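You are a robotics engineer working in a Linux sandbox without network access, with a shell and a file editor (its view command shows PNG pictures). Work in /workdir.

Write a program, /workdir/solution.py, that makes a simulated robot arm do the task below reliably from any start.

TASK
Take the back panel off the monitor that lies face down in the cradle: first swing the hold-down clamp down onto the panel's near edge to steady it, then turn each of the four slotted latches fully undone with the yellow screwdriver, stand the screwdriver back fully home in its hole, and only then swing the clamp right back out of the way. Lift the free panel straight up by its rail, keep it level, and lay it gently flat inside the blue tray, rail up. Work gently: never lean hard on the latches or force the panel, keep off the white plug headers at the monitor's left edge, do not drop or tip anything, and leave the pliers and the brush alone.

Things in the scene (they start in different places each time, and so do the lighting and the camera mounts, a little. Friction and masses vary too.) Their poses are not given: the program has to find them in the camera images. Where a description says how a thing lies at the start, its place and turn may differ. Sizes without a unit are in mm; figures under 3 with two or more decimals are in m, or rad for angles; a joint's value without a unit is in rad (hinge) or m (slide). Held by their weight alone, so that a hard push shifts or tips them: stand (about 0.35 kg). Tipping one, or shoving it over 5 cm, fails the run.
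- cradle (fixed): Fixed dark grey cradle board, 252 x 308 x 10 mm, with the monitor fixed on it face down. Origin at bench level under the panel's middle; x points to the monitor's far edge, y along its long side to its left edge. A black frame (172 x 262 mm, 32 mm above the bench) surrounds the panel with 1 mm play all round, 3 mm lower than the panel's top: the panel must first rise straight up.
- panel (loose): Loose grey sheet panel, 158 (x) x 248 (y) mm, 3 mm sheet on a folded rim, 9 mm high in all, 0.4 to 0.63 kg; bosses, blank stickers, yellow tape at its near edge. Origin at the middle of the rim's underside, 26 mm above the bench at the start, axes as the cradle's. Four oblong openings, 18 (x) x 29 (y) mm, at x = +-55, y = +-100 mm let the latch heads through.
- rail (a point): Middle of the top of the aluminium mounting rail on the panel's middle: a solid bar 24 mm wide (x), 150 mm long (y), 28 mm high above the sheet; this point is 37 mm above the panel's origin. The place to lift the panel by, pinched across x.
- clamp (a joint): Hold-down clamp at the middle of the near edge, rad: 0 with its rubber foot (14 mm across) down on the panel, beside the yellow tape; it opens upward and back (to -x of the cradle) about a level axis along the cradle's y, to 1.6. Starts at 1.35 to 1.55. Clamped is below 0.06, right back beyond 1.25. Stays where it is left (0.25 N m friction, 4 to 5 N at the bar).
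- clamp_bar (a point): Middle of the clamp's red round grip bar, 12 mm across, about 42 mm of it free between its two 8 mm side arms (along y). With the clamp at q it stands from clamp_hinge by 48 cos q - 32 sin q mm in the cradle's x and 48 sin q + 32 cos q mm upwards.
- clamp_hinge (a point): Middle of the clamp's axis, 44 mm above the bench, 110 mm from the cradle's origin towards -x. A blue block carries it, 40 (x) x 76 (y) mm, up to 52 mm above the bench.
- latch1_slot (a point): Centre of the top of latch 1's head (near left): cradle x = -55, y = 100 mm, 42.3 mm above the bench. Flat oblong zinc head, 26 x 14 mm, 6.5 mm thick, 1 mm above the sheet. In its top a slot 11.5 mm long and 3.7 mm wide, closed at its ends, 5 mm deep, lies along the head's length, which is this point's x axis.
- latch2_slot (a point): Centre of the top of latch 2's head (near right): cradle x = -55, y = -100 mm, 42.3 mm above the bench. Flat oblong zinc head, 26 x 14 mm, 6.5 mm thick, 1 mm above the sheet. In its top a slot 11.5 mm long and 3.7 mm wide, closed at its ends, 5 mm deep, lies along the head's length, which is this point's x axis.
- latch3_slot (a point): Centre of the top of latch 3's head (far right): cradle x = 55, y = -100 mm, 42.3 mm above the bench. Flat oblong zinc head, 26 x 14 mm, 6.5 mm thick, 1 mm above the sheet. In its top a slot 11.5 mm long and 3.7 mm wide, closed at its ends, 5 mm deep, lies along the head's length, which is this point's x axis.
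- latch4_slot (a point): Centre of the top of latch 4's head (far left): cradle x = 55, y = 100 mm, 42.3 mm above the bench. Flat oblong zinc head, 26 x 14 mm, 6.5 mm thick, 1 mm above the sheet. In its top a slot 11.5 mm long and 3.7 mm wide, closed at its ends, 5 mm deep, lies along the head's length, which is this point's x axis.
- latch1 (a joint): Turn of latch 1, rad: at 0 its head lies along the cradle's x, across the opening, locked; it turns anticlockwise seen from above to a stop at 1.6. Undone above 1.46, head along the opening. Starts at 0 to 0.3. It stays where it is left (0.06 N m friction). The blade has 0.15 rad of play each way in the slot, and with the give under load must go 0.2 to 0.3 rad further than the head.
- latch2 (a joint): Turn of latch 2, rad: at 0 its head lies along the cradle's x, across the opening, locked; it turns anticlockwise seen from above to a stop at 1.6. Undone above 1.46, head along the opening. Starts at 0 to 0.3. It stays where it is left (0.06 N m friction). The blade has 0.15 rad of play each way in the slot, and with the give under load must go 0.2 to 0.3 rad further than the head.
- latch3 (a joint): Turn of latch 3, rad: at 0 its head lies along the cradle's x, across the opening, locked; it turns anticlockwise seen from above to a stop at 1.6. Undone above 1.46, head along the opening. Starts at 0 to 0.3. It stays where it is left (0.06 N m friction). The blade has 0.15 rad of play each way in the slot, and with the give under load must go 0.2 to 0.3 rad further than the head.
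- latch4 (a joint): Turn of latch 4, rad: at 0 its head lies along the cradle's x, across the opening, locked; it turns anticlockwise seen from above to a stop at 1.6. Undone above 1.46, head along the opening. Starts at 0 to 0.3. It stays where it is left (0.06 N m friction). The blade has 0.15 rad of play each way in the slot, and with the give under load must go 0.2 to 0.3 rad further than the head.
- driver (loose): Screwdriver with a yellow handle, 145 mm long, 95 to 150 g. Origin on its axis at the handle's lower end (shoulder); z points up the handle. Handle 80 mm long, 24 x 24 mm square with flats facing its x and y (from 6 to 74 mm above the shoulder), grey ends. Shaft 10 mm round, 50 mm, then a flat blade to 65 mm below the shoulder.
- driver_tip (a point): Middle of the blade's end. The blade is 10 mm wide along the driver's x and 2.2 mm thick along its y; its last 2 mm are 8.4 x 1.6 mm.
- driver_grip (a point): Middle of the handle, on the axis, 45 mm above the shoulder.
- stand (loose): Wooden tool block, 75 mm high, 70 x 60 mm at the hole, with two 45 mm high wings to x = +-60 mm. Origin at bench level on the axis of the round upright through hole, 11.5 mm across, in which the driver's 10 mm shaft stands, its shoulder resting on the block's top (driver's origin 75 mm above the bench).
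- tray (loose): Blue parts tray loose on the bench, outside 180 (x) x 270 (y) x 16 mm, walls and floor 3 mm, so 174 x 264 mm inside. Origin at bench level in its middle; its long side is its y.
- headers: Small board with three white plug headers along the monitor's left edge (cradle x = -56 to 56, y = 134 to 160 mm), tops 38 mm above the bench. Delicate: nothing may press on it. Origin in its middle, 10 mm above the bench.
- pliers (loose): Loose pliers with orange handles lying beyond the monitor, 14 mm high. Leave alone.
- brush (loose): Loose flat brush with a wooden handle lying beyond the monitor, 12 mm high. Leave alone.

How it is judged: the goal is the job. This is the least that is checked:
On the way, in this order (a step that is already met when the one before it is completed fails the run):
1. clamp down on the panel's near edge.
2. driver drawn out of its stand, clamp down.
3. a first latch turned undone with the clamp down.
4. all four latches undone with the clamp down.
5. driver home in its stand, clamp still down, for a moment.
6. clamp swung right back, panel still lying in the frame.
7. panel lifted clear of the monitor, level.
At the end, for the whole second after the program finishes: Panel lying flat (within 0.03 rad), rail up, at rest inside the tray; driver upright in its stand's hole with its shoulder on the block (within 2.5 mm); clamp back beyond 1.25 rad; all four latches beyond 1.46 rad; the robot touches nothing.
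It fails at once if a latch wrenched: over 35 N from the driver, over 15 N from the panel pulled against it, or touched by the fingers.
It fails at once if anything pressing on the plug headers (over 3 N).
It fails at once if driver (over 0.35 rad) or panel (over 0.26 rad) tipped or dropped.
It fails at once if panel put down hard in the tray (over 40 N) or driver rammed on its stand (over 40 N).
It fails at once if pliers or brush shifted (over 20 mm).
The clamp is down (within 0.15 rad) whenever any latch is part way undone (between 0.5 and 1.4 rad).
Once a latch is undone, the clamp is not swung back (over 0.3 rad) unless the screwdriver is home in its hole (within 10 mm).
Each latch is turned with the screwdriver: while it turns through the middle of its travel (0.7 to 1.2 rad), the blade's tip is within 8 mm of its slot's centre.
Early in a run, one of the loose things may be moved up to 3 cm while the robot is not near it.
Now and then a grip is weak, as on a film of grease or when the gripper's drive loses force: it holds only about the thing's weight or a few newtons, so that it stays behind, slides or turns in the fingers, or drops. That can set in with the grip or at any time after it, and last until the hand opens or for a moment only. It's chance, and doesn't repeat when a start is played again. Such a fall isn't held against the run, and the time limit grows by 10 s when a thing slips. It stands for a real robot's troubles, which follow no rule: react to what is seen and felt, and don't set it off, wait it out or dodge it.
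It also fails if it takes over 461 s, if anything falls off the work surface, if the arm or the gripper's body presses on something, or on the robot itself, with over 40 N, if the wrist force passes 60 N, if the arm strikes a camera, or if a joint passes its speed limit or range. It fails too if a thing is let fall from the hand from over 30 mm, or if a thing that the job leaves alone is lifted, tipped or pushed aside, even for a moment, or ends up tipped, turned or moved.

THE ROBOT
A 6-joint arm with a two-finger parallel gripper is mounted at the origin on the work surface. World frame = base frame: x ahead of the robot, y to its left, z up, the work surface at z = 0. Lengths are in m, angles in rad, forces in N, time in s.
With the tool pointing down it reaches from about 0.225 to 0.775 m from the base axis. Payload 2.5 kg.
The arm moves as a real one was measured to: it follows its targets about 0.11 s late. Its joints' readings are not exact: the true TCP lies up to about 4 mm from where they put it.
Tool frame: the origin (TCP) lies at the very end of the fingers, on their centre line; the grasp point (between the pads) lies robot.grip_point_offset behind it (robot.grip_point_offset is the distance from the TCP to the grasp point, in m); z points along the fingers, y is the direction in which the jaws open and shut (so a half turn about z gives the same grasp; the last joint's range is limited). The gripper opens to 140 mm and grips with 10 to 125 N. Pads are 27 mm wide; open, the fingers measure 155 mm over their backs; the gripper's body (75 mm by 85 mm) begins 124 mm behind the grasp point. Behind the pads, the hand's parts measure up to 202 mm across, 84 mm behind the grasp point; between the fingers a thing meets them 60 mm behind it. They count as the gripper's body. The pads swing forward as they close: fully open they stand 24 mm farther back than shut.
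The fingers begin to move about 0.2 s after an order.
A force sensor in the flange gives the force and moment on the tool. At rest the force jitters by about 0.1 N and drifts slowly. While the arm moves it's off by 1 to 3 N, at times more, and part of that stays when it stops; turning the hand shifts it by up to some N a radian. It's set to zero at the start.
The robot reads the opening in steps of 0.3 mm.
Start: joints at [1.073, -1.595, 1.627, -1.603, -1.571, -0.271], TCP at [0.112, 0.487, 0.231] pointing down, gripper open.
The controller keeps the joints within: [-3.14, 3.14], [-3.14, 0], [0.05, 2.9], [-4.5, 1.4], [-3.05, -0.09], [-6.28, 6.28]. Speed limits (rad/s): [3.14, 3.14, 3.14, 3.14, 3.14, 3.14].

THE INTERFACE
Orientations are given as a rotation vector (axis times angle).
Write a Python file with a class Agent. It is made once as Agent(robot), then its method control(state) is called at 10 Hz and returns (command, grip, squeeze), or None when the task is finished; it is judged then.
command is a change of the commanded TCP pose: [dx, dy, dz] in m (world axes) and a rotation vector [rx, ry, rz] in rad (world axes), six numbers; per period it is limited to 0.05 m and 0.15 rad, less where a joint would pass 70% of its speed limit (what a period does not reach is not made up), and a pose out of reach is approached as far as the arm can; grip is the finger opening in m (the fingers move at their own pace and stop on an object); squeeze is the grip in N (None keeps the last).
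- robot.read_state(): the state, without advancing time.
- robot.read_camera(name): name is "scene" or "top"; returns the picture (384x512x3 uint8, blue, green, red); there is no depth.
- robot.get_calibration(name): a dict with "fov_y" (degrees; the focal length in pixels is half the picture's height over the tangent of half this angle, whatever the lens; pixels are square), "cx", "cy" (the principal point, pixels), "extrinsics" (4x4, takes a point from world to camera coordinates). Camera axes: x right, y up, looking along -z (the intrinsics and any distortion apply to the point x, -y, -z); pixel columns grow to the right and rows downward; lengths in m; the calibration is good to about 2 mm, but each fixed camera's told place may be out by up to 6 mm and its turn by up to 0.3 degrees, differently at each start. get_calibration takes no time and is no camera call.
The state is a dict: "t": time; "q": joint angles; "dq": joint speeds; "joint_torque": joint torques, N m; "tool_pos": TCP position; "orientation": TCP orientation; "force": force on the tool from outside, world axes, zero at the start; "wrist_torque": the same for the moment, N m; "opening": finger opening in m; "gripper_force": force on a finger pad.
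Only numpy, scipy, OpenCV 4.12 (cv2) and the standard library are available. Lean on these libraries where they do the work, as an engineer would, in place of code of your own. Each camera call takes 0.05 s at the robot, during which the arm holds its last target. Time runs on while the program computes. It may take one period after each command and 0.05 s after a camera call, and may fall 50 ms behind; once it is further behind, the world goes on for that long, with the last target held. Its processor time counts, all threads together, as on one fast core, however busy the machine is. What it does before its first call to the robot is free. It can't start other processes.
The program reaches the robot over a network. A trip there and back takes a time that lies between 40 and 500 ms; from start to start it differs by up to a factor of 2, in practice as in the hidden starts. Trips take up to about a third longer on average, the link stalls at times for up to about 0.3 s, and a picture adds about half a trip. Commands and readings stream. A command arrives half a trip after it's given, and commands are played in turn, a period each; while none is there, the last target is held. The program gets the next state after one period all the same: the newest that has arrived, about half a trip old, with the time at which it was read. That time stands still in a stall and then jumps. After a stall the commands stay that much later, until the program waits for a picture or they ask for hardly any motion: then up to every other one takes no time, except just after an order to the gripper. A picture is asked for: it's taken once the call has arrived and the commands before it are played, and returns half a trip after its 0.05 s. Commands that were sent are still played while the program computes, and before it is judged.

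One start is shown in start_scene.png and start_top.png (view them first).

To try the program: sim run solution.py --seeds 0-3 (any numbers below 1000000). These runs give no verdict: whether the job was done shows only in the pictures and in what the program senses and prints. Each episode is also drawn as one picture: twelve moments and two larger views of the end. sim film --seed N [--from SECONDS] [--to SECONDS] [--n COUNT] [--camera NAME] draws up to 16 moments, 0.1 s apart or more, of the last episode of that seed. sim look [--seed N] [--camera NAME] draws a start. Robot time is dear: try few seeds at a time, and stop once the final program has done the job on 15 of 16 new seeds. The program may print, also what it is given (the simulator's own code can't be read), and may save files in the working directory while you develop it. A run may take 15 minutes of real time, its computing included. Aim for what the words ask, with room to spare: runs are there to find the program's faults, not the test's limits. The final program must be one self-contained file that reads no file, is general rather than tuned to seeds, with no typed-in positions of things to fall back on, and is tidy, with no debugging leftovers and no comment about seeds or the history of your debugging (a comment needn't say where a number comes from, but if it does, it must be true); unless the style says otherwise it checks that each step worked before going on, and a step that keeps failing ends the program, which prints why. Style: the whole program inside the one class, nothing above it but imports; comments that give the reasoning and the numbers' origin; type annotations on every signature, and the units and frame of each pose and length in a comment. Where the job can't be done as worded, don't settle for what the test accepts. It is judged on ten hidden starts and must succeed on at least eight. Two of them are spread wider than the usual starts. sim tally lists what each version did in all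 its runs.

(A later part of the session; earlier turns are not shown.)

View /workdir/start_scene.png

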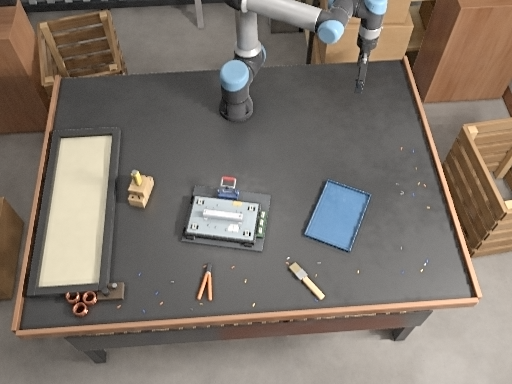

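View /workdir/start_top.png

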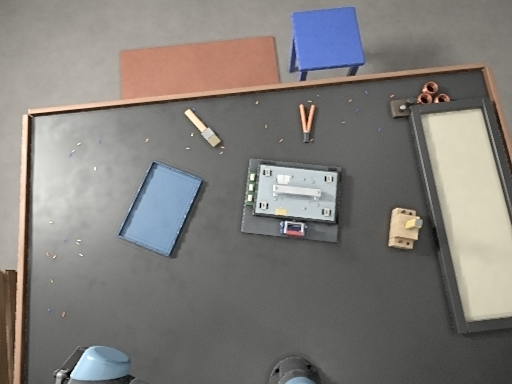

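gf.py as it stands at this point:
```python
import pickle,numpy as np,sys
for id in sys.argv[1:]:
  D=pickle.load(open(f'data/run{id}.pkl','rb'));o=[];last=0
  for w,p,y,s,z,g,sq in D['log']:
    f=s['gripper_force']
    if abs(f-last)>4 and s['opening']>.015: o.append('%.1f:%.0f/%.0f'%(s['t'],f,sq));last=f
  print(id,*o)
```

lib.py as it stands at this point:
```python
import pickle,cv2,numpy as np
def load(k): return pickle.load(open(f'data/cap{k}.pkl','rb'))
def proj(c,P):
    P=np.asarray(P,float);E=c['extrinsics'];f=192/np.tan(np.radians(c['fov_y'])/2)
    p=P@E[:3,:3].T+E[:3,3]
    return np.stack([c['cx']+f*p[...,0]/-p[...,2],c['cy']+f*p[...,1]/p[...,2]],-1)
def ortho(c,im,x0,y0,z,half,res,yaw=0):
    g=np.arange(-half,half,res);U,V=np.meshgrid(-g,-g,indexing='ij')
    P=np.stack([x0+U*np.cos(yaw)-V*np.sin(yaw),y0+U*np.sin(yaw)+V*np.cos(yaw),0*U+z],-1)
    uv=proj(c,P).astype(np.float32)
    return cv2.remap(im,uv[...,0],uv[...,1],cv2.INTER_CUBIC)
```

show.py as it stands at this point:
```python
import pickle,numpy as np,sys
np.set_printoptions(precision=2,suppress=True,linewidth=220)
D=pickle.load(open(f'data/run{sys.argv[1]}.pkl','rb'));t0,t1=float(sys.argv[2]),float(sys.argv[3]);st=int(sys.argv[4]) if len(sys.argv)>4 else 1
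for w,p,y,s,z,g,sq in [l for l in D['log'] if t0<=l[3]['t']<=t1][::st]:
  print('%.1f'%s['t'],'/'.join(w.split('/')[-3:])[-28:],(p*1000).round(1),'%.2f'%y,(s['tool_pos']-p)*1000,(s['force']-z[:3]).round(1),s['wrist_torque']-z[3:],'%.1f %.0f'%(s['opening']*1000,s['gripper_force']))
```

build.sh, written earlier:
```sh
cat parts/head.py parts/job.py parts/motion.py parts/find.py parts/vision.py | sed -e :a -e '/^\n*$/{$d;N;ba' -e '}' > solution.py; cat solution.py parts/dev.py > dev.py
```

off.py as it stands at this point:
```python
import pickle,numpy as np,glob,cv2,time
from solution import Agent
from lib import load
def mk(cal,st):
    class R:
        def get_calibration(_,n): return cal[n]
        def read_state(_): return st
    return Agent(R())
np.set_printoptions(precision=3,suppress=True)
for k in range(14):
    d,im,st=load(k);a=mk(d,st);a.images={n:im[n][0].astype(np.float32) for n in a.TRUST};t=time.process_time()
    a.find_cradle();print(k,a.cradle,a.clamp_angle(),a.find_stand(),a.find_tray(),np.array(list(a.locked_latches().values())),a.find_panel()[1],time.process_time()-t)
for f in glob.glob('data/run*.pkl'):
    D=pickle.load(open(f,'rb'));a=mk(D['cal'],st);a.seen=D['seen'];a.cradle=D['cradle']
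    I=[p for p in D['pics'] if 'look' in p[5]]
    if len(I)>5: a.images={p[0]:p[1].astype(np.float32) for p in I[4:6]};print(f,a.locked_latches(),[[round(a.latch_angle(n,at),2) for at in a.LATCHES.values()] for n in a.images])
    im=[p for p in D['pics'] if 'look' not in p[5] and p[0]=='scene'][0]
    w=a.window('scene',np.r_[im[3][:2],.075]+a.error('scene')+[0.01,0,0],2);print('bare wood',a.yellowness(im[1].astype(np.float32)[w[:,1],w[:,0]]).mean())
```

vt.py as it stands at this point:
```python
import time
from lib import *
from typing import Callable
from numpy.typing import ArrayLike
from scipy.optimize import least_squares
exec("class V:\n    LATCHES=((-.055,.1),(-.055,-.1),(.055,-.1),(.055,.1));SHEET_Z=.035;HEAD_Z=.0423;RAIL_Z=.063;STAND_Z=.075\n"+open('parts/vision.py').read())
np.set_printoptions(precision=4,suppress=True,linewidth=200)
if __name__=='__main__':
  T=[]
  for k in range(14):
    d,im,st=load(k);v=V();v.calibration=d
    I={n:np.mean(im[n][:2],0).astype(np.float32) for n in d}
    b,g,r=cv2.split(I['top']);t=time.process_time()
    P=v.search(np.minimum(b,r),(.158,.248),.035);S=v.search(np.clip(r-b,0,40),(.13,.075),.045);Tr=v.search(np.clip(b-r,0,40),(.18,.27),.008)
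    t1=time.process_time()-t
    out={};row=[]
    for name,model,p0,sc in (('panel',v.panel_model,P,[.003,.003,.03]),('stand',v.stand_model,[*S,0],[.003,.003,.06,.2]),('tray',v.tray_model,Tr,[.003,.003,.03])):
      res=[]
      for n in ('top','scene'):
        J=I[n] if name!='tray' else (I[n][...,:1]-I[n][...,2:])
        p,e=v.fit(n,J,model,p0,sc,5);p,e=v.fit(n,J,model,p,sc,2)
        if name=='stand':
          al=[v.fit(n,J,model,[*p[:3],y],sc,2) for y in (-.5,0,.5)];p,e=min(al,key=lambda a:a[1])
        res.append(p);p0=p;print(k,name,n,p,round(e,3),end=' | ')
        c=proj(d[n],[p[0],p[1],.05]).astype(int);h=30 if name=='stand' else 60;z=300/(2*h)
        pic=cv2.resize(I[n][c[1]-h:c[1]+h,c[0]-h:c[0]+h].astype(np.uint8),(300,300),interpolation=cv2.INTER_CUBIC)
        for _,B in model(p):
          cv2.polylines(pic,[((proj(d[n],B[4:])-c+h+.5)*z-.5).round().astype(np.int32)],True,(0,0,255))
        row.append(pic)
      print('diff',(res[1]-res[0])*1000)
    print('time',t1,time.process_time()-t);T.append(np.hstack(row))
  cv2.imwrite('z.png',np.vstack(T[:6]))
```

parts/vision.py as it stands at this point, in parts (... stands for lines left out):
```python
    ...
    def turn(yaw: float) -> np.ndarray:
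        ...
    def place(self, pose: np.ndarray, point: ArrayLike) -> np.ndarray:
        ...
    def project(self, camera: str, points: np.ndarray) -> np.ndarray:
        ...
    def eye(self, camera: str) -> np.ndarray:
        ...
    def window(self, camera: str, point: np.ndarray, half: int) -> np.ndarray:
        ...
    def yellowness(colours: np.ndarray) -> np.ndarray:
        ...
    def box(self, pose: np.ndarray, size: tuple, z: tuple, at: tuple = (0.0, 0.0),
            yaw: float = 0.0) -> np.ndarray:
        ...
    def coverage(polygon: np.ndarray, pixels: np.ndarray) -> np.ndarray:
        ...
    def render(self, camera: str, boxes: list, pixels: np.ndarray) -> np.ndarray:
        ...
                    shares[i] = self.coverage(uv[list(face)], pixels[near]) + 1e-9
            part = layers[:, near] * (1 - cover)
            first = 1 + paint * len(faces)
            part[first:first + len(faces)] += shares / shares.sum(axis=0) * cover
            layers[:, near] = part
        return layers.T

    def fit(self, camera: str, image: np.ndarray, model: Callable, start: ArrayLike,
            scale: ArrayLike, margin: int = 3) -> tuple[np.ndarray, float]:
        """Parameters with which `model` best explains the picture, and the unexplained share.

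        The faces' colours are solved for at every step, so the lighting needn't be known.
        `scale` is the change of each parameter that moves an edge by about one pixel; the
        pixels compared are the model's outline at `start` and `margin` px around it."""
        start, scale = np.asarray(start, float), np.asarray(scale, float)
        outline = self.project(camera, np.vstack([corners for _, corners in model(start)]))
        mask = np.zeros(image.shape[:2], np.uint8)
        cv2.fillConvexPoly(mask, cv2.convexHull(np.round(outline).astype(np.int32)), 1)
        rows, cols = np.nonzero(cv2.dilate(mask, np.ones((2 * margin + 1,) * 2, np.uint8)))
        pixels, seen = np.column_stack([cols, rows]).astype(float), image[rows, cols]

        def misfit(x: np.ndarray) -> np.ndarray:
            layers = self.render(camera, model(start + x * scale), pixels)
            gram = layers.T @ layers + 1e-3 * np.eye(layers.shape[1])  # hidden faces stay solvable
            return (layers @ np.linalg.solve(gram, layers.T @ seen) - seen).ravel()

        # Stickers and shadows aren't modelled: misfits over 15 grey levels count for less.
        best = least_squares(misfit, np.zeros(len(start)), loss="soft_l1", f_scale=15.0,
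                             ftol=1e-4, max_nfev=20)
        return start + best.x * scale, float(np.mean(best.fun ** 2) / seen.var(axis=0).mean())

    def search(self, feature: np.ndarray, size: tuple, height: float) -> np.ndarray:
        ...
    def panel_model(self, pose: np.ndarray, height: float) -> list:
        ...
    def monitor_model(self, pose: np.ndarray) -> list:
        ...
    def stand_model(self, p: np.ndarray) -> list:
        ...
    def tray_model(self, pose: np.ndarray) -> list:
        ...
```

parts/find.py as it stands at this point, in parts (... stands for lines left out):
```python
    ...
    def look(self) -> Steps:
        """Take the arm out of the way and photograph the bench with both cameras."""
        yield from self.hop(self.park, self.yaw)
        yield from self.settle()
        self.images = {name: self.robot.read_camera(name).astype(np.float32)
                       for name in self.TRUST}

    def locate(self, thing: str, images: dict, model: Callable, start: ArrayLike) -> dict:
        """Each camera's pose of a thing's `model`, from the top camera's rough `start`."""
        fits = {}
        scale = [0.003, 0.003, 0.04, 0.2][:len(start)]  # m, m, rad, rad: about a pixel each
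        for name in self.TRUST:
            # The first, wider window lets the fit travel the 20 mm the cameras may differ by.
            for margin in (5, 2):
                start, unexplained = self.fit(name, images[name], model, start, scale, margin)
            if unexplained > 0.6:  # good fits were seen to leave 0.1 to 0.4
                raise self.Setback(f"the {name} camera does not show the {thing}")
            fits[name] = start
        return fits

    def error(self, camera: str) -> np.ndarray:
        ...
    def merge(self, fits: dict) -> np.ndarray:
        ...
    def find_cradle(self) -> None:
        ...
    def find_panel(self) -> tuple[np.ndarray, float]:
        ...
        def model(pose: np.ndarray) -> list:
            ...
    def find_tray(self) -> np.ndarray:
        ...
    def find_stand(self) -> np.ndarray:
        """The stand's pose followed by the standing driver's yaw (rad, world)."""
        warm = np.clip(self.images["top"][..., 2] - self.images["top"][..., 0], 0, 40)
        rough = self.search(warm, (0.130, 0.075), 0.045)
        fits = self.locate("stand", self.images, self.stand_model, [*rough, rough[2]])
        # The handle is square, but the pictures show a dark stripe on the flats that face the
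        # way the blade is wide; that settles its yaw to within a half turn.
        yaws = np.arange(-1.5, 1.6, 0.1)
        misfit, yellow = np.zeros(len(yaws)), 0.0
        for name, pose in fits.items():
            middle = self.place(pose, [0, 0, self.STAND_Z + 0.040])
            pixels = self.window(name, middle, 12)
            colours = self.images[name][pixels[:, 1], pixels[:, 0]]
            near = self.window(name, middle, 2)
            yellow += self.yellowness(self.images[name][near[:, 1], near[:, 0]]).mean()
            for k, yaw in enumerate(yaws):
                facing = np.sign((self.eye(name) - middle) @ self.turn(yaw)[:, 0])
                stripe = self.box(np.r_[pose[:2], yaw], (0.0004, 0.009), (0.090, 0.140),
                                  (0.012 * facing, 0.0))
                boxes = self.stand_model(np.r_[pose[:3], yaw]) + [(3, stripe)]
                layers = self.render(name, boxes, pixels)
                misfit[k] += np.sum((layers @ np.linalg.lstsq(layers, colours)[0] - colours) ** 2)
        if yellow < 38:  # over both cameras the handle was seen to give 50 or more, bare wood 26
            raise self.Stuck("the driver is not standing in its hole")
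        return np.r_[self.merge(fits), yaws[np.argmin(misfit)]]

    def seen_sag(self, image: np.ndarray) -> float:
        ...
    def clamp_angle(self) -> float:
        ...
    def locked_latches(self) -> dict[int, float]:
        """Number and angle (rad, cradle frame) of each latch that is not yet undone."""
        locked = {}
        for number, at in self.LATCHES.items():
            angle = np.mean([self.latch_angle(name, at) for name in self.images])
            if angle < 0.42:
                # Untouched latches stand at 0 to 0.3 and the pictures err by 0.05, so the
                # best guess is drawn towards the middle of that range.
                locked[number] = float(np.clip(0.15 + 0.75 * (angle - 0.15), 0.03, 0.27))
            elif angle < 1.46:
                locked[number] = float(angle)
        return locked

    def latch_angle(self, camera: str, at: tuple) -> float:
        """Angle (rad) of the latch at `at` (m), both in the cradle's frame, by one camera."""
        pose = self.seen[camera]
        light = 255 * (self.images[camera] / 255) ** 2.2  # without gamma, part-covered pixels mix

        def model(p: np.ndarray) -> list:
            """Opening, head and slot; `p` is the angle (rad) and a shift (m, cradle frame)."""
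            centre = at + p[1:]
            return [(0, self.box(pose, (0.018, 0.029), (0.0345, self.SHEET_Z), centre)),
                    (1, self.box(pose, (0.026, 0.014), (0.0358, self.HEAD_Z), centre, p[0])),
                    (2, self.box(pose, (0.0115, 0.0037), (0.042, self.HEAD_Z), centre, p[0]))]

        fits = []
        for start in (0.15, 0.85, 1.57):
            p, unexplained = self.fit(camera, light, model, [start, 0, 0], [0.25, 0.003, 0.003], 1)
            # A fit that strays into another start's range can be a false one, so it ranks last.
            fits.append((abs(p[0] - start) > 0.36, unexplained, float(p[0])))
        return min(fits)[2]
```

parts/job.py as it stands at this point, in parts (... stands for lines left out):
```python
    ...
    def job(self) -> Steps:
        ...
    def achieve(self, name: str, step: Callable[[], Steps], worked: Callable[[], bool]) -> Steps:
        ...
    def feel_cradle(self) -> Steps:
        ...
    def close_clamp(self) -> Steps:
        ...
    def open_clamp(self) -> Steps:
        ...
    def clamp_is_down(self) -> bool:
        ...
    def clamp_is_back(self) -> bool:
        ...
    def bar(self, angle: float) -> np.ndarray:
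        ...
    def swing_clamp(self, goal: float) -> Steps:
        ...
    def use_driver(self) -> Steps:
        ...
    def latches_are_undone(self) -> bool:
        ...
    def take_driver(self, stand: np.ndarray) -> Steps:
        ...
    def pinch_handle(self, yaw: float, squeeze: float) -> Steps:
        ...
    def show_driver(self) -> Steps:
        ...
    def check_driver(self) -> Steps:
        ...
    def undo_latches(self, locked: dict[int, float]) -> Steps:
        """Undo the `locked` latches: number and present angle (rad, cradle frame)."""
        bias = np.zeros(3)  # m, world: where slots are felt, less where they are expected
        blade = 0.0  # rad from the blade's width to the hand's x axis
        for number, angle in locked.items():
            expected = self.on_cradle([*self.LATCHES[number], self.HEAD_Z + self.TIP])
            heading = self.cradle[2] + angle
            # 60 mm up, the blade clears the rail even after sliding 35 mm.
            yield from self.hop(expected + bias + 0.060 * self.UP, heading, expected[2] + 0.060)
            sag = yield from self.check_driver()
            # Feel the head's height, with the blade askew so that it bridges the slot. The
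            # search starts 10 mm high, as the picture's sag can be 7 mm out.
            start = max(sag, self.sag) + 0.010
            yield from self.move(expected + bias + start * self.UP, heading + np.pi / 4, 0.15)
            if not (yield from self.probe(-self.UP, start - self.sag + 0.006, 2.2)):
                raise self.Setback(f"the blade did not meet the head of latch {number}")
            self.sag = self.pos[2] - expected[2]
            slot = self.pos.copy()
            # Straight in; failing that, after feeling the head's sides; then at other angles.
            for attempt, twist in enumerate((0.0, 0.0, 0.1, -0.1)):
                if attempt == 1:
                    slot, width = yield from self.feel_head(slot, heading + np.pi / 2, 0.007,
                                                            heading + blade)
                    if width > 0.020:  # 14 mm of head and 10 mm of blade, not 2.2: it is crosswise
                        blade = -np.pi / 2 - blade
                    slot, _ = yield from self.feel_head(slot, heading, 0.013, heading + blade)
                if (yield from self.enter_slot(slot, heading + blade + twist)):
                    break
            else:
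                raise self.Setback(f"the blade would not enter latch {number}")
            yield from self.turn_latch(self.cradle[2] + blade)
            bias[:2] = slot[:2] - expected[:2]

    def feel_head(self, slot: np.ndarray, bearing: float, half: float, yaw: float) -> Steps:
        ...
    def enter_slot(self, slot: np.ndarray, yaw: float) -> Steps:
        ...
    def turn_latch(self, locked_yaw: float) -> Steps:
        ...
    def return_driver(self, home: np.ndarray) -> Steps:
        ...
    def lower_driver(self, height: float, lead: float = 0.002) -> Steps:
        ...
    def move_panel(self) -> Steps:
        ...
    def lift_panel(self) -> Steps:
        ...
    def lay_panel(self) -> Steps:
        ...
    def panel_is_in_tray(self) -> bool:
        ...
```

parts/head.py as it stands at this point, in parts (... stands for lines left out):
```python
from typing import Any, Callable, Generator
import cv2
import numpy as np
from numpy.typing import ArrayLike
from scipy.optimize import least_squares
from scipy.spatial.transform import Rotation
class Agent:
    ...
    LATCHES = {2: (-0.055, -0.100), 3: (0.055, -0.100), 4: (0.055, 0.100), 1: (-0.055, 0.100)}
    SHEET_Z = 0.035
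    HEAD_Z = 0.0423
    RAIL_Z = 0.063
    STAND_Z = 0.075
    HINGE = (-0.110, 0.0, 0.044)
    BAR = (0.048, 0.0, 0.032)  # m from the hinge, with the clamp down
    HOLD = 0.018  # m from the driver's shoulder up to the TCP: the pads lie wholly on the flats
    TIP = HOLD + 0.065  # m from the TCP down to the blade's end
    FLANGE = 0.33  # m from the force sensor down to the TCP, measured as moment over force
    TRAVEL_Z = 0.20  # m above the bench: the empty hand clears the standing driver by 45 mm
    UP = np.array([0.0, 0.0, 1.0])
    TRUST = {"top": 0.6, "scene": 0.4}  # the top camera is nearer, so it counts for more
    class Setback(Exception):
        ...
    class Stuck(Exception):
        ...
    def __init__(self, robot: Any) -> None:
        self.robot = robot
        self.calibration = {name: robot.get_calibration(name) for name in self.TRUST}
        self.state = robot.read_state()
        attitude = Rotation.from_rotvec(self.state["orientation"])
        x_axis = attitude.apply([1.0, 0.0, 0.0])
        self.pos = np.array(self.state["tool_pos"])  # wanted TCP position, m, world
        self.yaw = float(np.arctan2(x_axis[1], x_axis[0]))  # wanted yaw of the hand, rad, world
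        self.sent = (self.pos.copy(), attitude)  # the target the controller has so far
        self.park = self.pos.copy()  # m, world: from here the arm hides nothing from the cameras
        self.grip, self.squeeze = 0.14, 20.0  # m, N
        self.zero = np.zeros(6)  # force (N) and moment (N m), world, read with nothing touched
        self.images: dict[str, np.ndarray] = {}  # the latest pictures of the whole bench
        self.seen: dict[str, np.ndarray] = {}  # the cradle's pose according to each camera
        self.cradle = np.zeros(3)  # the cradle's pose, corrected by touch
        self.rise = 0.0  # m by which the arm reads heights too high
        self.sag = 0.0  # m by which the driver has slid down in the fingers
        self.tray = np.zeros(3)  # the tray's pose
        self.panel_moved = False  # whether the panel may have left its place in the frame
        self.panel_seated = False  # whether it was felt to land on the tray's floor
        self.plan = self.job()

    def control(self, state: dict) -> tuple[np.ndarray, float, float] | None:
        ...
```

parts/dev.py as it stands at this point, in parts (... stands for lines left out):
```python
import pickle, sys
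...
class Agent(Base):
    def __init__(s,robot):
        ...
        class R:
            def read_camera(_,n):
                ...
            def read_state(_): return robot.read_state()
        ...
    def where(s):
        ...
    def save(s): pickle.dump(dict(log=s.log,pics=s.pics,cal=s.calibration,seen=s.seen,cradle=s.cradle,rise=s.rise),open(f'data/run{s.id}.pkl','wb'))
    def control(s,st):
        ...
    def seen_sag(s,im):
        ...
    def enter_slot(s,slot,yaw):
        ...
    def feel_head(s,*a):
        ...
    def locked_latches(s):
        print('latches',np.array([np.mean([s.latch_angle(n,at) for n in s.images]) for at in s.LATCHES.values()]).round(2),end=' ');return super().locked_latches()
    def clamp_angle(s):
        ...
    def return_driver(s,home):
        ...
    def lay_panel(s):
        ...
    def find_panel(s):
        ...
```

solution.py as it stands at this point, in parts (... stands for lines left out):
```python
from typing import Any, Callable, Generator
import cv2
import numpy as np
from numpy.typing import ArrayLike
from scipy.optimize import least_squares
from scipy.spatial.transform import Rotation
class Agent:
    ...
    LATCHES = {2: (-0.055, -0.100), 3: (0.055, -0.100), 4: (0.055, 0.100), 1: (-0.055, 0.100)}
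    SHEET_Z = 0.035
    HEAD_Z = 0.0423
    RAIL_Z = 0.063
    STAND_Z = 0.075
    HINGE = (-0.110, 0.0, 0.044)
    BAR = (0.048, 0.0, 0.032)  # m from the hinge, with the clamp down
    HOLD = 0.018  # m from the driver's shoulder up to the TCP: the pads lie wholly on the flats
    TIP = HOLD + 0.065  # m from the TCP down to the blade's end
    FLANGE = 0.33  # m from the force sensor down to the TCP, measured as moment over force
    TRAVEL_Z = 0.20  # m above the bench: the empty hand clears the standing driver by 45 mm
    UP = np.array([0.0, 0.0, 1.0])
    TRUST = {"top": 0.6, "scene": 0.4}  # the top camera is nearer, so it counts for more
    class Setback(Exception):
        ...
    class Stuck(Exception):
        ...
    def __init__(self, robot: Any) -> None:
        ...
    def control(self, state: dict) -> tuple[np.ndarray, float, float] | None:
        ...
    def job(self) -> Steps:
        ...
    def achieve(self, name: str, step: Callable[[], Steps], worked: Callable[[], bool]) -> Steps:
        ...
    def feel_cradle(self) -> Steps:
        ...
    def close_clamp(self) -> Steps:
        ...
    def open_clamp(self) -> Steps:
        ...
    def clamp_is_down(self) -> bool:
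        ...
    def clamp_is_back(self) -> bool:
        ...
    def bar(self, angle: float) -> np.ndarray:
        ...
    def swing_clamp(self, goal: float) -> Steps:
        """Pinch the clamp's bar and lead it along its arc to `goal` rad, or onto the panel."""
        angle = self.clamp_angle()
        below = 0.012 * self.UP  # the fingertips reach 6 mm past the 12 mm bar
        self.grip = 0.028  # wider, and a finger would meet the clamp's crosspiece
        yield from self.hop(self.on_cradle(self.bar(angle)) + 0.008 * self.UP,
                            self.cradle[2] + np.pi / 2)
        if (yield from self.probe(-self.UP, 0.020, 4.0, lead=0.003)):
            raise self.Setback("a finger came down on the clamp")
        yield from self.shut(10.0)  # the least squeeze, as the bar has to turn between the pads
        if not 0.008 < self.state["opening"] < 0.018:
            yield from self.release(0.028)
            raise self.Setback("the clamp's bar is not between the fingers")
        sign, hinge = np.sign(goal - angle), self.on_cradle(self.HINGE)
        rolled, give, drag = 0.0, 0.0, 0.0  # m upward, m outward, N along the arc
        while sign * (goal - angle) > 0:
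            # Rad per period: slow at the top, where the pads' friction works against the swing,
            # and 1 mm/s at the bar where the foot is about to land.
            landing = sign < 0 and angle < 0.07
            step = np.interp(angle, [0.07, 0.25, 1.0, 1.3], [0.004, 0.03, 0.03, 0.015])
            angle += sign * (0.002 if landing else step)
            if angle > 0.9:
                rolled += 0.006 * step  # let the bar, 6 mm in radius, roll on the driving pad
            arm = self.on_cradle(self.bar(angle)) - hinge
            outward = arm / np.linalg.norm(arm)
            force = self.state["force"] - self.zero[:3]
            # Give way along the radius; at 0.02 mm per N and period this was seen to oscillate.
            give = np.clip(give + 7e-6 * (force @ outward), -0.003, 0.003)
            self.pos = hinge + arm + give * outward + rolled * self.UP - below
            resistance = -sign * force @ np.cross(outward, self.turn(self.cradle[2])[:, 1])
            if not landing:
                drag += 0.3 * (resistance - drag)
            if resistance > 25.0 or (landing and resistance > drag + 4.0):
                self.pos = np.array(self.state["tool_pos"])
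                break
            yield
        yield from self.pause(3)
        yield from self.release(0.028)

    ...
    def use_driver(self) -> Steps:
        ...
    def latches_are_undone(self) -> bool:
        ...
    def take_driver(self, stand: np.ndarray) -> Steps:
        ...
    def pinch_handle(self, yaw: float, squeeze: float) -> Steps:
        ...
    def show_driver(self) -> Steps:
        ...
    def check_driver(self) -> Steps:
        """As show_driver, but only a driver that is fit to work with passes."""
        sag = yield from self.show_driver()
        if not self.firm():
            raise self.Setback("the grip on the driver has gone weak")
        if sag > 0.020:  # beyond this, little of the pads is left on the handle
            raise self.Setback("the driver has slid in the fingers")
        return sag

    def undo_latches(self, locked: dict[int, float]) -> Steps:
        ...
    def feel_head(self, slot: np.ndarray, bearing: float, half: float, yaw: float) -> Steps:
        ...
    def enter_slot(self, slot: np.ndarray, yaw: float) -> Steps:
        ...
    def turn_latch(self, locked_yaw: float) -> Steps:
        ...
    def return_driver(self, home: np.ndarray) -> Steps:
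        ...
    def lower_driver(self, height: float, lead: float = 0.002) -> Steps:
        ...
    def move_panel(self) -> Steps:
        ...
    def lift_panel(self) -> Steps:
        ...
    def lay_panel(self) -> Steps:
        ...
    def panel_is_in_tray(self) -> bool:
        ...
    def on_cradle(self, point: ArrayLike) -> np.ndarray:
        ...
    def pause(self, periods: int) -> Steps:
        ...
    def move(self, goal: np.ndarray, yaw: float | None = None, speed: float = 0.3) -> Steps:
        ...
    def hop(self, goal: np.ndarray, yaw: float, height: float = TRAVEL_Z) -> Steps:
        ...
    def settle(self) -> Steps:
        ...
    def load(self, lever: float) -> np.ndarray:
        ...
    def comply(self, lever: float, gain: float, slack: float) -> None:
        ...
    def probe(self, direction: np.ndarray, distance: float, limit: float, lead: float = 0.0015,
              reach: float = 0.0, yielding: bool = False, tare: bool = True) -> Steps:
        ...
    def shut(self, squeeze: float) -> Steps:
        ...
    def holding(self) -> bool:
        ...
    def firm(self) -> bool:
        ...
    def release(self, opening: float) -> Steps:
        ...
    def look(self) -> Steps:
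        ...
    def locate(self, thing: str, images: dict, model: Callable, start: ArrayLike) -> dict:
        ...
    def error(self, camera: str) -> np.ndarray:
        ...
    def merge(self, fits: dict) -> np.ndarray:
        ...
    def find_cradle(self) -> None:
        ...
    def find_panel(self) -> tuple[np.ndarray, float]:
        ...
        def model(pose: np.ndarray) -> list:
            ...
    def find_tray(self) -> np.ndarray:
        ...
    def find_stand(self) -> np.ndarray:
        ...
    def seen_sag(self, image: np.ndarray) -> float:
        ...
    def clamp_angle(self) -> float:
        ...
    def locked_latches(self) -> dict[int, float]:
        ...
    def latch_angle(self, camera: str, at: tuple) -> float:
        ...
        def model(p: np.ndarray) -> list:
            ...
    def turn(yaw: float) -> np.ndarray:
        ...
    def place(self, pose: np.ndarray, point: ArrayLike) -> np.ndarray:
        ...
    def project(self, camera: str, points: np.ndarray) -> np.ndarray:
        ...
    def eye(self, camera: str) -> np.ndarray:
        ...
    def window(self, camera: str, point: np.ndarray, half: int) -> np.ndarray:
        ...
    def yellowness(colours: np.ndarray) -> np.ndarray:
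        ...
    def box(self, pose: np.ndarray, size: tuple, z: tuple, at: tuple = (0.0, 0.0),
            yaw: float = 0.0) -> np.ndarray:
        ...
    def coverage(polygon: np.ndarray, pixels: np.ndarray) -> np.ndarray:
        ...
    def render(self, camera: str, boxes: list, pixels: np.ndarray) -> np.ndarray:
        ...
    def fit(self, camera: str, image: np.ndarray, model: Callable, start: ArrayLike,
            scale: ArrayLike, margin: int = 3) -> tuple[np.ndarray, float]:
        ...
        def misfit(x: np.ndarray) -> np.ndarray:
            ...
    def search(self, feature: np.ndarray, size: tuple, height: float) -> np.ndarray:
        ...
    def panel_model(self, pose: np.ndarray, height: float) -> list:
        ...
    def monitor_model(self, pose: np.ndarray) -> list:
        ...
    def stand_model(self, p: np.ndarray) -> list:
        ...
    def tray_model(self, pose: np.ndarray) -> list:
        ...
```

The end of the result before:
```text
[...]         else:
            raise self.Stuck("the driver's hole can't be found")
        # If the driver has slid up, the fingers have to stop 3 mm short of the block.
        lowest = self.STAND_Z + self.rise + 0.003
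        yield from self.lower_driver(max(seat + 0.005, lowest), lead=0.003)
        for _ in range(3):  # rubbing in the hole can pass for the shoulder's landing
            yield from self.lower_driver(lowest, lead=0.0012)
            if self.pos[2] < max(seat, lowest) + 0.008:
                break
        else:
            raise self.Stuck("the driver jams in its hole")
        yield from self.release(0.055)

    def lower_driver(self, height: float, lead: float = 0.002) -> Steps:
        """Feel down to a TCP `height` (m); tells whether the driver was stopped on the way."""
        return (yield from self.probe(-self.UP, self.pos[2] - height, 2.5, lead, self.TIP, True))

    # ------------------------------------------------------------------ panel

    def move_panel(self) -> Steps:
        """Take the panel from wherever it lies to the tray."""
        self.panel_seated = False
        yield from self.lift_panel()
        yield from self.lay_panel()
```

```bash
cd /workdir; sed -i "s/# wider, and a finger would meet the clamp's crosspiece/# 8 mm either side of the bar, and short of the clamp's crosspiece/; s/# beyond this, little of the pads is left on the handle/# by now the pads overhang the upper end of the flats/" parts/job.py; sh build.sh; md5sum solution.py; sim run solution.py --seeds 100-103
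```

```text
cc034ae47b6577006609a4277cf8de42  solution.py
seed 100: ran (283.38 s, 4.53 s of it while the program computed)
  peaks (forces smoothed over 0.04 s; joint_speed as a share of its limit): {'wrist_N': 18.27, 'joint_speed': 0.48}
  printed:
    Weak grip on the driver at 84 s.
    Done at 280 s.
seed 101: ran (285.93 s, 4.06 s of it while the program computed)
  peaks (forces smoothed over 0.04 s; joint_speed as a share of its limit): {'wrist_N': 19.06, 'joint_speed': 0.48}
  printed:
    Done at 283 s.
seed 102: ran (319.43 s, 4.29 s of it while the program computed)
  peaks (forces smoothed over 0.04 s; joint_speed as a share of its limit): {'wrist_N': 18.89, 'joint_speed': 0.47}
  printed:
    Done at 316 s.
seed 103: stopped at 461.01 s: out of time (461.01 s, 8.03 s of it while the program computed)
  peaks (forces smoothed over 0.04 s; joint_speed as a share of its limit): {'wrist_N': 17.85, 'joint_speed': 0.47}
  printed:
    Setback at 242 s in undoing the latches: the blade would not enter latch 3
    Setback at 454 s in undoing the latches: the blade would not enter latch 1
seed 100 drawn, picture: /workdir/pics/film_31_100.png
seed 101 drawn, picture: /workdir/pics/film_31_101.png
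seed 102 drawn, picture: /workdir/pics/film_31_102.png
seed 103 drawn, picture: /workdir/pics/film_31_103.png
4 run
```

View /workdir/pics/film_31_103.png

```bash
cd /workdir; sim run dev.py --seeds 103
```

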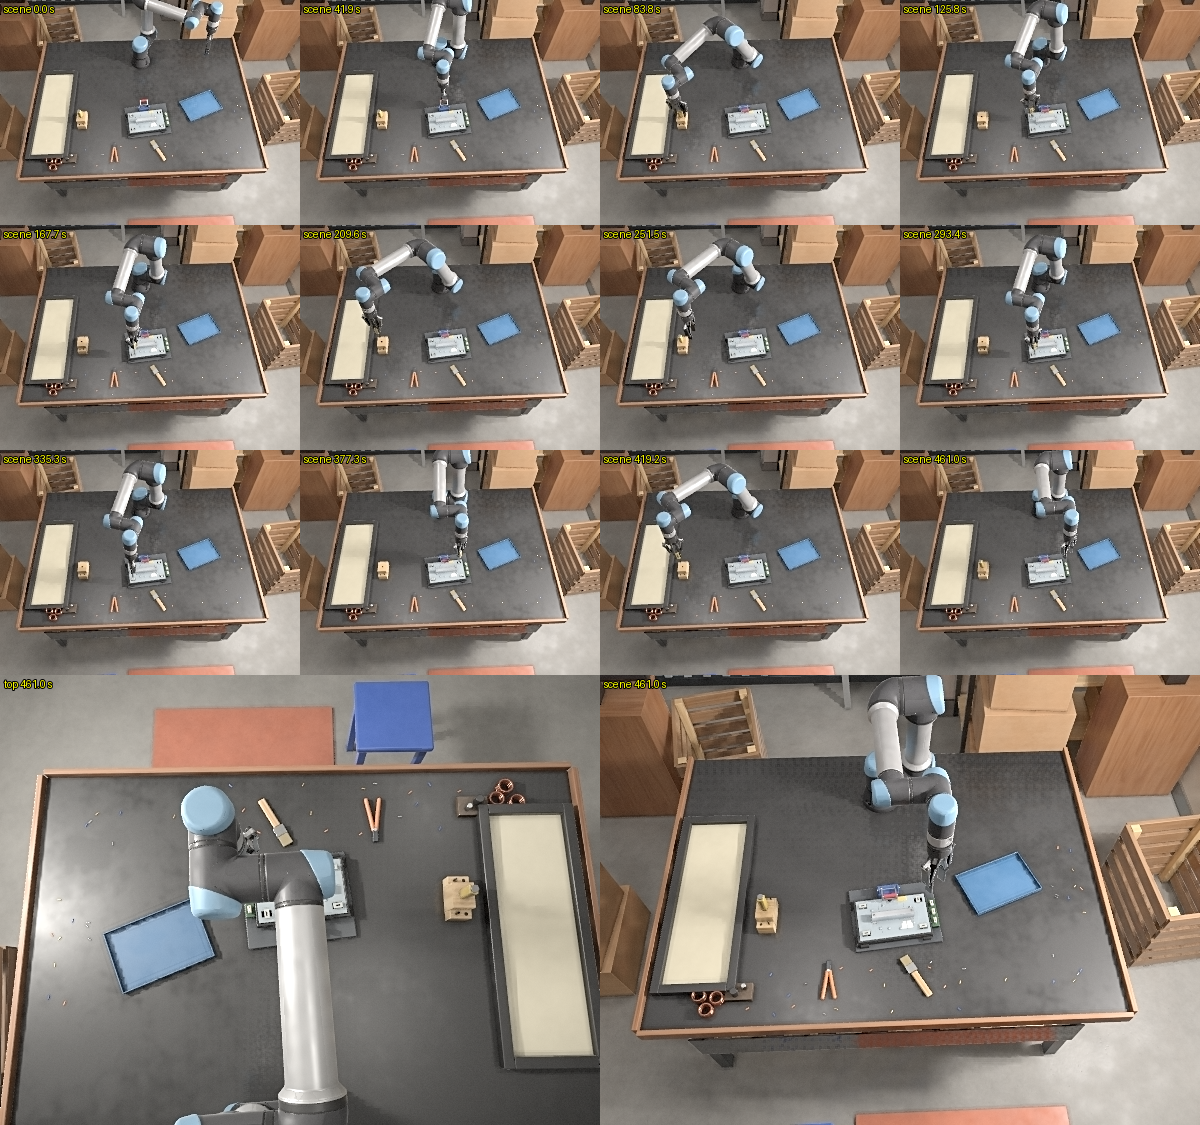

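```text
seed 103: stopped at 461.01 s: out of time (461.01 s, 15.27 s of it while the program computed)
  peaks (forces smoothed over 0.04 s; joint_speed as a share of its limit): {'wrist_N': 18.31, 'joint_speed': 0.44}
  printed:
    id 0802
    clamp 1.34 clamp -0.04 latches [0.24 0.9  0.37 0.21] [sag seen -4] [sag seen -1] [felt sag 0.7 depth 0.2 False]
    head [-0.2876  0.8538  0.    ] 0.017851935734270047
    head [0.941 0.317 0.   ] 0.03619049679497702
    [felt sag 0.7 depth 4.9 True]
    [sag seen 2] [felt sag 0.3 depth 0.1 False]
    head [-0.0285  0.018   0.    ] 0.027915262912599645
    head [-0.4086 -0.6476  0.    ] 0.02998727230429136
    [felt sag 0.3 depth 0.1 False]
    [felt sag 0.3 depth 0.1 False]
    [felt sag 0.3 depth 0.1 False]
    [sag seen -4] home [-0.      0.0009  0.2463]
    latches [1.58 0.79 0.37 0.21] Setback at 240 s in undoing the latches: the blade would not enter latch 3
    latches [1.58 0.79 0.37 0.21] Weak grip on the driver at 269 s.
    [sag seen -5] [sag seen -3] [felt sag 0.4 depth 0.1 False]
    head [-0.7482  0.5965  0.    ] 0.024624959443646878
    head [0.0768 0.0963 0.    ] 0.03041344977427187
    [felt sag 0.4 depth -0.1 False]
    [felt sag 0.4 depth 0.1 False]
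    [felt sag 0.4 depth 0.1 False]
    [sag seen -5] home [-0.0063  0.0102  0.3137]
    latches [1.58 0.84 0.36 0.2 ] Setback at 372 s in undoing the latches: the blade would not enter latch 3
    latches [1.58 0.84 0.36 0.2 ] Weak grip on the driver at 402 s.
    [sag seen -3] [sag seen 3] [felt sag 0.4 depth 0.1 False]
    head [-0.4314  0.3102  0.    ] 0.026035753553105702
    head [0.1005 0.1398 0.    ] 0.03036178833778569
    [felt sag 0.4 depth 0.1 False]
seed 103 drawn, picture: /workdir/pics/film_32_103.png
1 run
```

```bash
cd /workdir; python3 gf.py 0802; cat > lv.py <<'E'
exec(open('off.py').read().split('for k in range')[0])
from lib import ortho
D=pickle.load(open('data/run0802.pkl','rb'));a=mk(D['cal'],load(0)[2]);a.seen=D['seen'];I=[p for p in D['pics'] if 'look' in p[5]];T=[]
for k in (0,2,4):
  a.images={p[0]:p[1].astype(np.float32) for p in I[k:k+2]};row=[]
  for n in a.images:
    for at in a.LATCHES.values():
      c=a.place(a.seen[n],[*at,0]);row.append(ortho(D['cal'][n],a.images[n],c[0],c[1],.04,.025,.00025,a.seen[n][2]).clip(0,255).astype(np.uint8));cv2.putText(row[-1],'%.2f'%a.latch_angle(n,at),(5,20),0,.7,(0,0,255),2)
  T.append(np.hstack(row))
cv2.imwrite('z.png',np.vstack(T))
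E
python3 lv.py; python3 show.py 0802 266.5 270 2
```

View /workdir/z.png

```text
0802 80.4:19/20 82.8:0/20 87.2:19/20 88.4:98/100 231.7:0/100 260.6:19/20 263.0:0/20 267.4:19/20 267.7:5/20 269.8:0/100 271.6:19/20 272.8:98/100 363.8:0/100 393.1:19/20 394.4:9/20 394.9:22/20 395.6:0/20 399.9:19/20 401.1:28/100 402.4:0/100 404.1:19/20 405.4:98/100
266.5 ake_driver/pinch_handle/shut [ 548.5 -415.9   90.2] -0.10 [-0.02  0.02 -0.01] [-0.2  0.2  0.2] [ 0.   -0.01  0.  ] 54.9 0
266.7 ake_driver/pinch_handle/shut [ 548.5 -415.9   90.2] -0.10 [-0.03  0.02 -0.01] [-0.3 -0.2 -0.1] [-0.01  0.01 -0.  ] 51.2 0
266.9 ake_driver/pinch_handle/shut [ 548.5 -415.9   90.2] -0.10 [-0.03  0.02 -0.01] [-0.1  0.1 -0.3] [-0.01  0.01 -0.  ] 43.1 0
267.1 ake_driver/pinch_handle/shut [ 548.5 -415.9   90.2] -0.10 [-0.02  0.02 -0.01] [-0.3 -0.1 -0.4] [-0.    0.   -0.01] 35.3 0
267.3 ake_driver/pinch_handle/shut [ 548.5 -415.9   90.2] -0.10 [ 0.02 -0.24  0.19] [-0.2 -0.8 -0.2] [-0.36  0.05  0.  ] 27.1 1
267.5 pinch_handle/shut/pause [ 548.5 -415.9   90.2] -0.10 [-0.08  0.02 -0.07] [-0.3  0.4 -0.1] [-0.02  0.05  0.02] 23.7 20
267.7 pinch_handle/shut/pause [ 548.5 -415.9   90.2] -0.10 [-0.05  0.02 -0.07] [ 0.3 -0.1 -0.3] [-0.02  0.    0.01] 24.1 5
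267.9 pinch_handle/shut/pause [ 548.5 -415.9   90.2] -0.10 [-0.05  0.03 -0.06] [-0.   0.4 -0.3] [-0.03  0.    0.  ] 24.1 5
268.1 ke_driver/pinch_handle/pause [ 548.5 -415.9   90.2] -0.10 [-0.05  0.03 -0.06] [ 0.   0.3 -0. ] [-0.01 -0.    0.01] 24.1 5
268.3 ke_driver/pinch_handle/pause [ 548.5 -415.9   90.2] -0.10 [-0.05  0.02 -0.05] [ 0.2  0.2 -0.1] [-0.02 -0.    0.  ] 24.1 5
268.5 ke_driver/pinch_handle/pause [ 548.5 -415.9   90.2] -0.10 [-0.05  0.03 -0.05] [ 0.2 -0.2 -0.1] [-0.02  0.01  0.01] 24.1 5
268.7 ke_driver/pinch_handle/pause [ 548.5 -415.9   90.2] -0.10 [-0.05  0.03 -0.06] [-0.1 -0.1 -0.3] [-0.02  0.01  0.01] 24.1 5
268.9 ke_driver/pinch_handle/pause [ 548.5 -415.9   90.2] -0.10 [-0.05  0.03 -0.06] [ 0.2  0.2 -0.2] [-0.01  0.    0.01] 24.1 5
269.1 pinch_handle/release/pause [ 548.5 -415.9   90.2] -0.10 [-0.06  0.02 -0.06] [ 0.1  0.5 -0.1] [-0.01  0.01  0.02] 24.1 5
269.3 pinch_handle/release/pause [ 548.5 -415.9   90.2] -0.10 [-0.06  0.03 -0.06] [ 0.1  0.4 -0.3] [-0.01 -0.    0.01] 24.1 5
269.5 pinch_handle/release/pause [ 548.5 -415.9   90.2] -0.10 [-0.05  0.03 -0.07] [ 0.   0.4 -0.1] [-0.02  0.01  0.  ] 24.1 5
269.7 pinch_handle/release/pause [ 548.5 -415.9   90.2] -0.10 [-0.05  0.03 -0.05] [-0.1  0.2 -0.5] [-0.03 -0.    0.01] 24.1 5
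269.9 pinch_handle/settle/pause [ 548.5 -415.9   90.2] -0.10 [-0.03  0.01 -0.01] [-0.3  0.3  0.4] [ 0.01 -0.01  0.  ] 54.9 0
```

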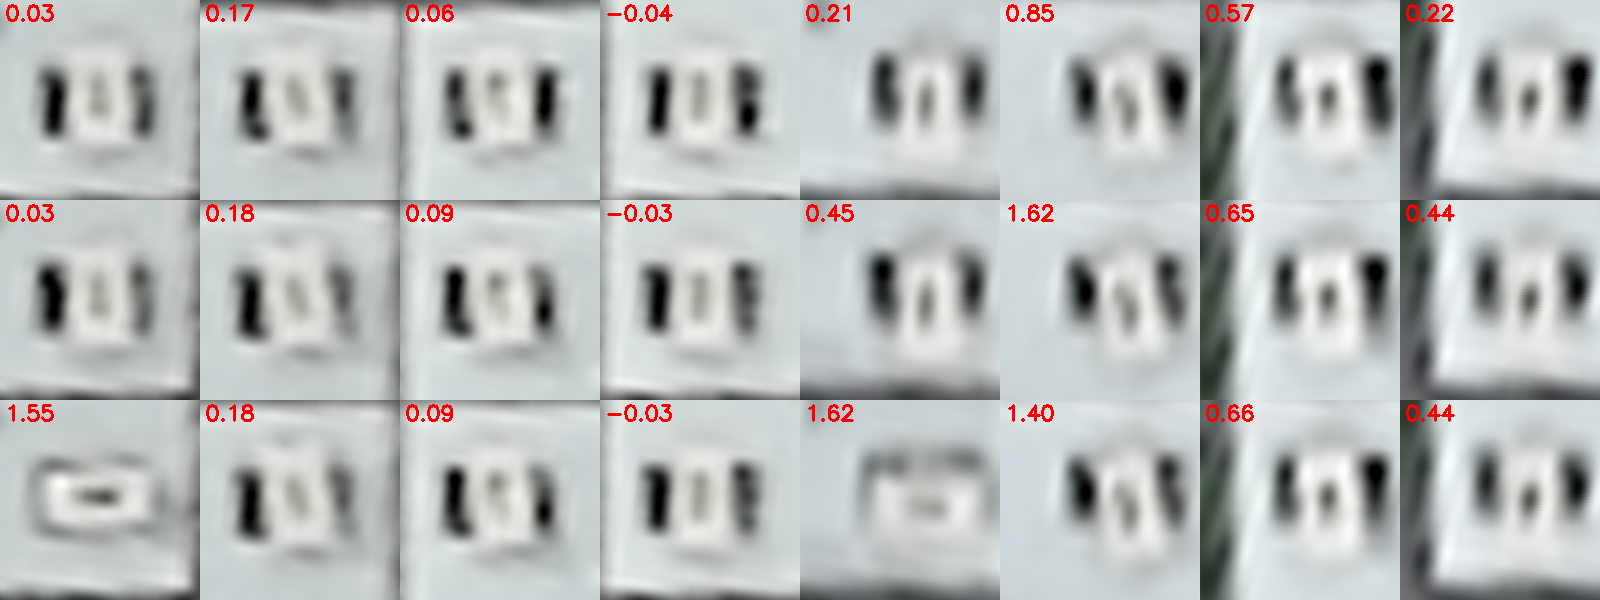

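```bash
cd /workdir; python3 - <<'E'
def rep(a,b):
    global j
    assert j.count(a)==1,a
    j=j.replace(a,b)
j=open('parts/vision.py').read()
rep('''        outline = self.project(camera, np.vstack([corners for _, corners in model(start)]))
        mask = np.zeros(image.shape[:2], np.uint8)
        cv2.fillConvexPoly(mask, cv2.convexHull(np.round(outline).astype(np.int32)), 1)
        rows, cols = np.nonzero(cv2.dilate(mask, np.ones((2 * margin + 1,) * 2, np.uint8)))
        pixels, seen = np.column_stack([cols, rows]).astype(float), image[rows, cols]
''','''        pixels = self.footprint(camera, model(start), margin)
        seen = image[pixels[:, 1], pixels[:, 0]]
''')
rep('''    def fit(self''','''    def footprint(self, camera: str, boxes: list, margin: int) -> np.ndarray:
        """The pixels (column, row) within `margin` px of the outline of `boxes`."""
        outline = self.project(camera, np.vstack([corners for _, corners in boxes]))
        mask = np.zeros((384, 512), np.uint8)
        cv2.fillConvexPoly(mask, cv2.convexHull(np.round(outline).astype(np.int32)), 1)
        return cv2.findNonZero(cv2.dilate(mask, np.ones((2 * margin + 1,) * 2, np.uint8)))[:, 0]

    def align(self, camera: str, image: np.ndarray, model: Callable,
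              start: np.ndarray) -> np.ndarray:
        """`start` (a pose and any more parameters) shifted by up to 27 mm to where `model` best
        explains the picture. The cameras were seen to differ by 18 mm, and from that far off
        a fit can lock on to a neighbouring edge."""
        pixels = self.footprint(camera, model(start), 3)
        layers = self.render(camera, model(start), pixels)
        solver = np.linalg.pinv(layers, rcond=1e-3)
        origin = np.array([start[0], start[1], 0.0])
        shifts = np.mgrid[-9:10, -9:10, :1].reshape(3, -1).T * 0.003  # m, world; about a pixel
        unexplained = []
        for offset in self.project(camera, origin + shifts) - self.project(camera, origin):
            moved = np.clip(pixels + np.round(offset).astype(int), 0, [511, 383])
            seen = image[moved[:, 1], moved[:, 0]]
            unexplained.append(np.mean((layers @ (solver @ seen) - seen) ** 2) / seen.var(0).mean())
        return np.r_[start[:2] + shifts[np.argmin(unexplained), :2], start[2:]]

    def fit(self''')
rep("margin: int = 3)","margin: int)")
open('parts/vision.py','w').write(j)
j=open('parts/find.py').read()
rep('''            # The first, wider window lets the fit travel the 20 mm the cameras may differ by.
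            for margin in (5, 2):
''','''            start = self.align(name, images[name], model, start)
            for margin in (4, 2):  # px; the narrow window leaves out what lies around the thing
''')
rep("model: Callable, start: ArrayLike) -> dict","model: Callable, start: np.ndarray) -> dict")
rep("[*rough, rough[2]])","np.r_[rough, rough[2]])")
rep('''            angle = np.mean([self.latch_angle(name, at) for name in self.images])
            if angle < 0.42:
''','''            starts = (0.15, 0.85, 1.57) if number in self.turned else (0.15,)
            angle = np.mean([self.latch_angle(name, at, starts) for name in self.images])
            if number not in self.turned:
''')
rep('''    def latch_angle(self, camera: str, at: tuple) -> float:
        """Angle (rad) of the latch at `at` (m), both in the cradle's frame, by one camera."""''','''    def latch_angle(self, camera: str, at: tuple, starts: tuple) -> float:
        """Angle (rad) of the latch at `at` (m), both in the cradle's frame, by one camera:
        the best of the fits begun at the angles `starts`."""''')
rep("for start in (0.15, 0.85, 1.57):","for start in starts:")
open('parts/find.py','w').write(j)
j=open('parts/job.py').read()
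rep('''            yield from self.turn_latch(self.cradle[2] + blade)
''','''            self.turned.add(number)
            yield from self.turn_latch(self.cradle[2] + blade)
''')
open('parts/job.py','w').write(j)
j=open('parts/head.py').read()
rep('''        self.tray = np''','''        self.turned: set[int] = set()  # the latches that the blade has been in
        self.tray = np''')
open('parts/head.py','w').write(j)
j=open('parts/dev.py').read()
rep("print('latches',np.array([np.mean([s.latch_angle(n,at) for n in s.images]) for at in s.LATCHES.values()]).round(2),end=' ');return super().locked_latches()","r=super().locked_latches();print('locked',r);return r")
open('parts/dev.py','w').write(j)
E
sh build.sh; cat > off4.py <<'E'
exec(open('off.py').read().split('for k in range')[0])
from multiprocessing import Pool
st=load(0)[2]
def one(f):
    if 'cap' in f: d,im,_=pickle.load(open(f,'rb'));sets=[{n:im[n][0] for n in ('top','scene')}];D=None
    else:
        D=pickle.load(open(f,'rb'));d=D['cal'];I=[p for p in D['pics'] if 'look' in p[5]];sets=[{p[0]:p[1] for p in I[k:k+2]} for k in range(0,len(I),2)]
    F=lambda S:{n:S[n].astype(np.float32) for n in S}
    out=f[5:-4];ref=None;worst=0;rng=np.random.default_rng(0)
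    for trial in range(5):  # extra camera error, to test the capture range
        import copy;dd=copy.deepcopy(d);e=np.r_[rng.uniform(-.008,.008,2)*(trial>0),0]
        dd['scene']['extrinsics'][:3,3]-=dd['scene']['extrinsics'][:3,:3]@e
        a=mk(dd,st);a.images=F(sets[0]);t=time.process_time();a.find_cradle();r=np.r_[a.seen['scene'][:2]-e[:2],a.find_stand()[:2]-.4*e[:2],a.find_tray()[:2]-.4*e[:2]]
        if trial==0:
            ref=r;b=a;out+=' t%.1f diff %s lat %s'%(time.process_time()-t,((a.seen['scene']-a.seen['top'])*1000).round(0),np.array([[a.latch_angle(n,at,(.15,)) for at in a.LATCHES.values()] for n in a.images]).round(2).tolist())
        worst=max(worst,np.abs(r-ref).max())
    out+=' spread %.1fmm'%(worst*1000)
    if D:
        out+=' vs old %s'%((b.seen['scene']-D['seen']['scene'])*1000).round(1)
        if len(sets)>4:
            b.cradle=D['cradle'];b.turned={1,2,3,4};b.images=F(sets[-2]);b.images=F(sets[2]);out+=' locked %s'%b.locked_latches();b.images=F(sets[3]);b.tray=b.find_tray();b.images=F(sets[-1])
            try: out+=' intray %s'%b.panel_is_in_tray()
            except Exception as x: out+=str(x)
    return out
with Pool(4) as p:
    for o in p.imap(one,sorted(glob.glob('data/run*.pkl'))+['data/cap12.pkl','data/cap13.pkl']): print(o)
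E
OMP_NUM_THREADS=1 python3 off4.py
```

```text
run0569 t1.7 diff [-17.   4.   2.] lat [[0.2, 0.22, 0.17, 0.22], [0.23, 0.26, 0.16, 0.19]] spread 0.0mm vs old [ 0. -0.  0.]
run0802 t1.8 diff [  3. -18.   0.] lat [[0.03, 0.17, 0.06, -0.04], [0.09, 0.22, 0.16, 0.08]] spread 0.1mm vs old [ 0.8 -7.6 -2.8]
run1247 t1.8 diff [ 0. -6. -0.] lat [[0.04, 0.17, 0.04, 0.17], [0.1, 0.2, 0.02, 0.26]] spread 0.0mm vs old [-0. -0.  0.] locked {2: 0.07122912072130705, 3: 0.1756315256495727, 4: 0.016903341490147154, 1: 0.20648260293817355} intray True
run1838 t2.0 diff [7. 2. 0.] lat [[0.14, 0.17, 0.1, 0.06], [0.12, 0.28, 0.14, 0.06]] spread 0.6mm vs old [ 0. -0. -0.] locked {} intray True
run1944 t1.9 diff [2. 3. 2.] lat [[0.24, 0.12, 0.04, 0.0], [0.29, 0.22, 0.1, 0.06]] spread 0.4mm vs old [ 0. -0.  0.]
run3661 t1.7 diff [-2.  0.  5.] lat [[0.12, 0.22, 0.18, 0.08], [0.13, 0.18, 0.18, 0.08]] spread 0.0mm vs old [-0.   0.  -0.1] locked {} intray True
run5882 t1.8 diff [7. 7. 2.] lat [[0.2, 0.08, 0.04, 0.09], [0.21, 0.04, 0.14, 0.06]] spread 0.0mm vs old [0.  0.  0.1] locked {} intray True
run6119 t1.7 diff [-7.  6.  3.] lat [[0.08, 0.12, 0.27, 0.36], [0.21, 0.25, 0.18, 0.28]] spread 0.0mm vs old [-0.  -0.  -0.1] locked {} intray True
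run7079 t1.7 diff [-1. -5.  7.] lat [[0.06, 0.23, -0.03, 0.21], [-0.08, 0.25, -0.0, 0.27]] spread 0.2mm vs old [-0. -0.  0.] locked {} intray True
run7883 t2.0 diff [-6.  7. -4.] lat [[0.1, 0.08, 0.15, 0.09], [0.12, 0.08, 0.18, 0.06]] spread 0.0mm vs old [ 0.  -0.  -0.1] locked {} intray True
run7912 t1.7 diff [-6.  9.  2.] lat [[0.05, 0.07, 0.14, 0.06], [0.01, 0.05, 0.11, -0.01]] spread 0.3mm vs old [-0. -0.  0.] locked {} intray True
run8072 t2.1 diff [11. -5.  1.] lat [[0.32, 0.2, -0.03, -0.04], [0.26, 0.22, 0.01, 0.1]] spread 0.7mm vs old [-0.1  0.7  1.4] locked {} intray True
run9440 t2.4 diff [10. -1.  0.] lat [[0.17, 0.23, 0.22, 0.27], [0.16, 0.18, 0.1, 0.23]] spread 0.0mm vs old [ 0. -0.  0.] locked {} intray True
cap12 t1.8 diff [11. -4.  2.] lat [[0.08, 0.24, 0.11, 0.07], [0.05, 0.13, 0.29, 0.22]] spread 0.0mm
cap13 t2.0 diff [-3. -2. -1.] lat [[0.06, 0.1, 0.3, 0.31], [0.06, 0.08, 0.07, 0.19]] spread 0.0mm
```

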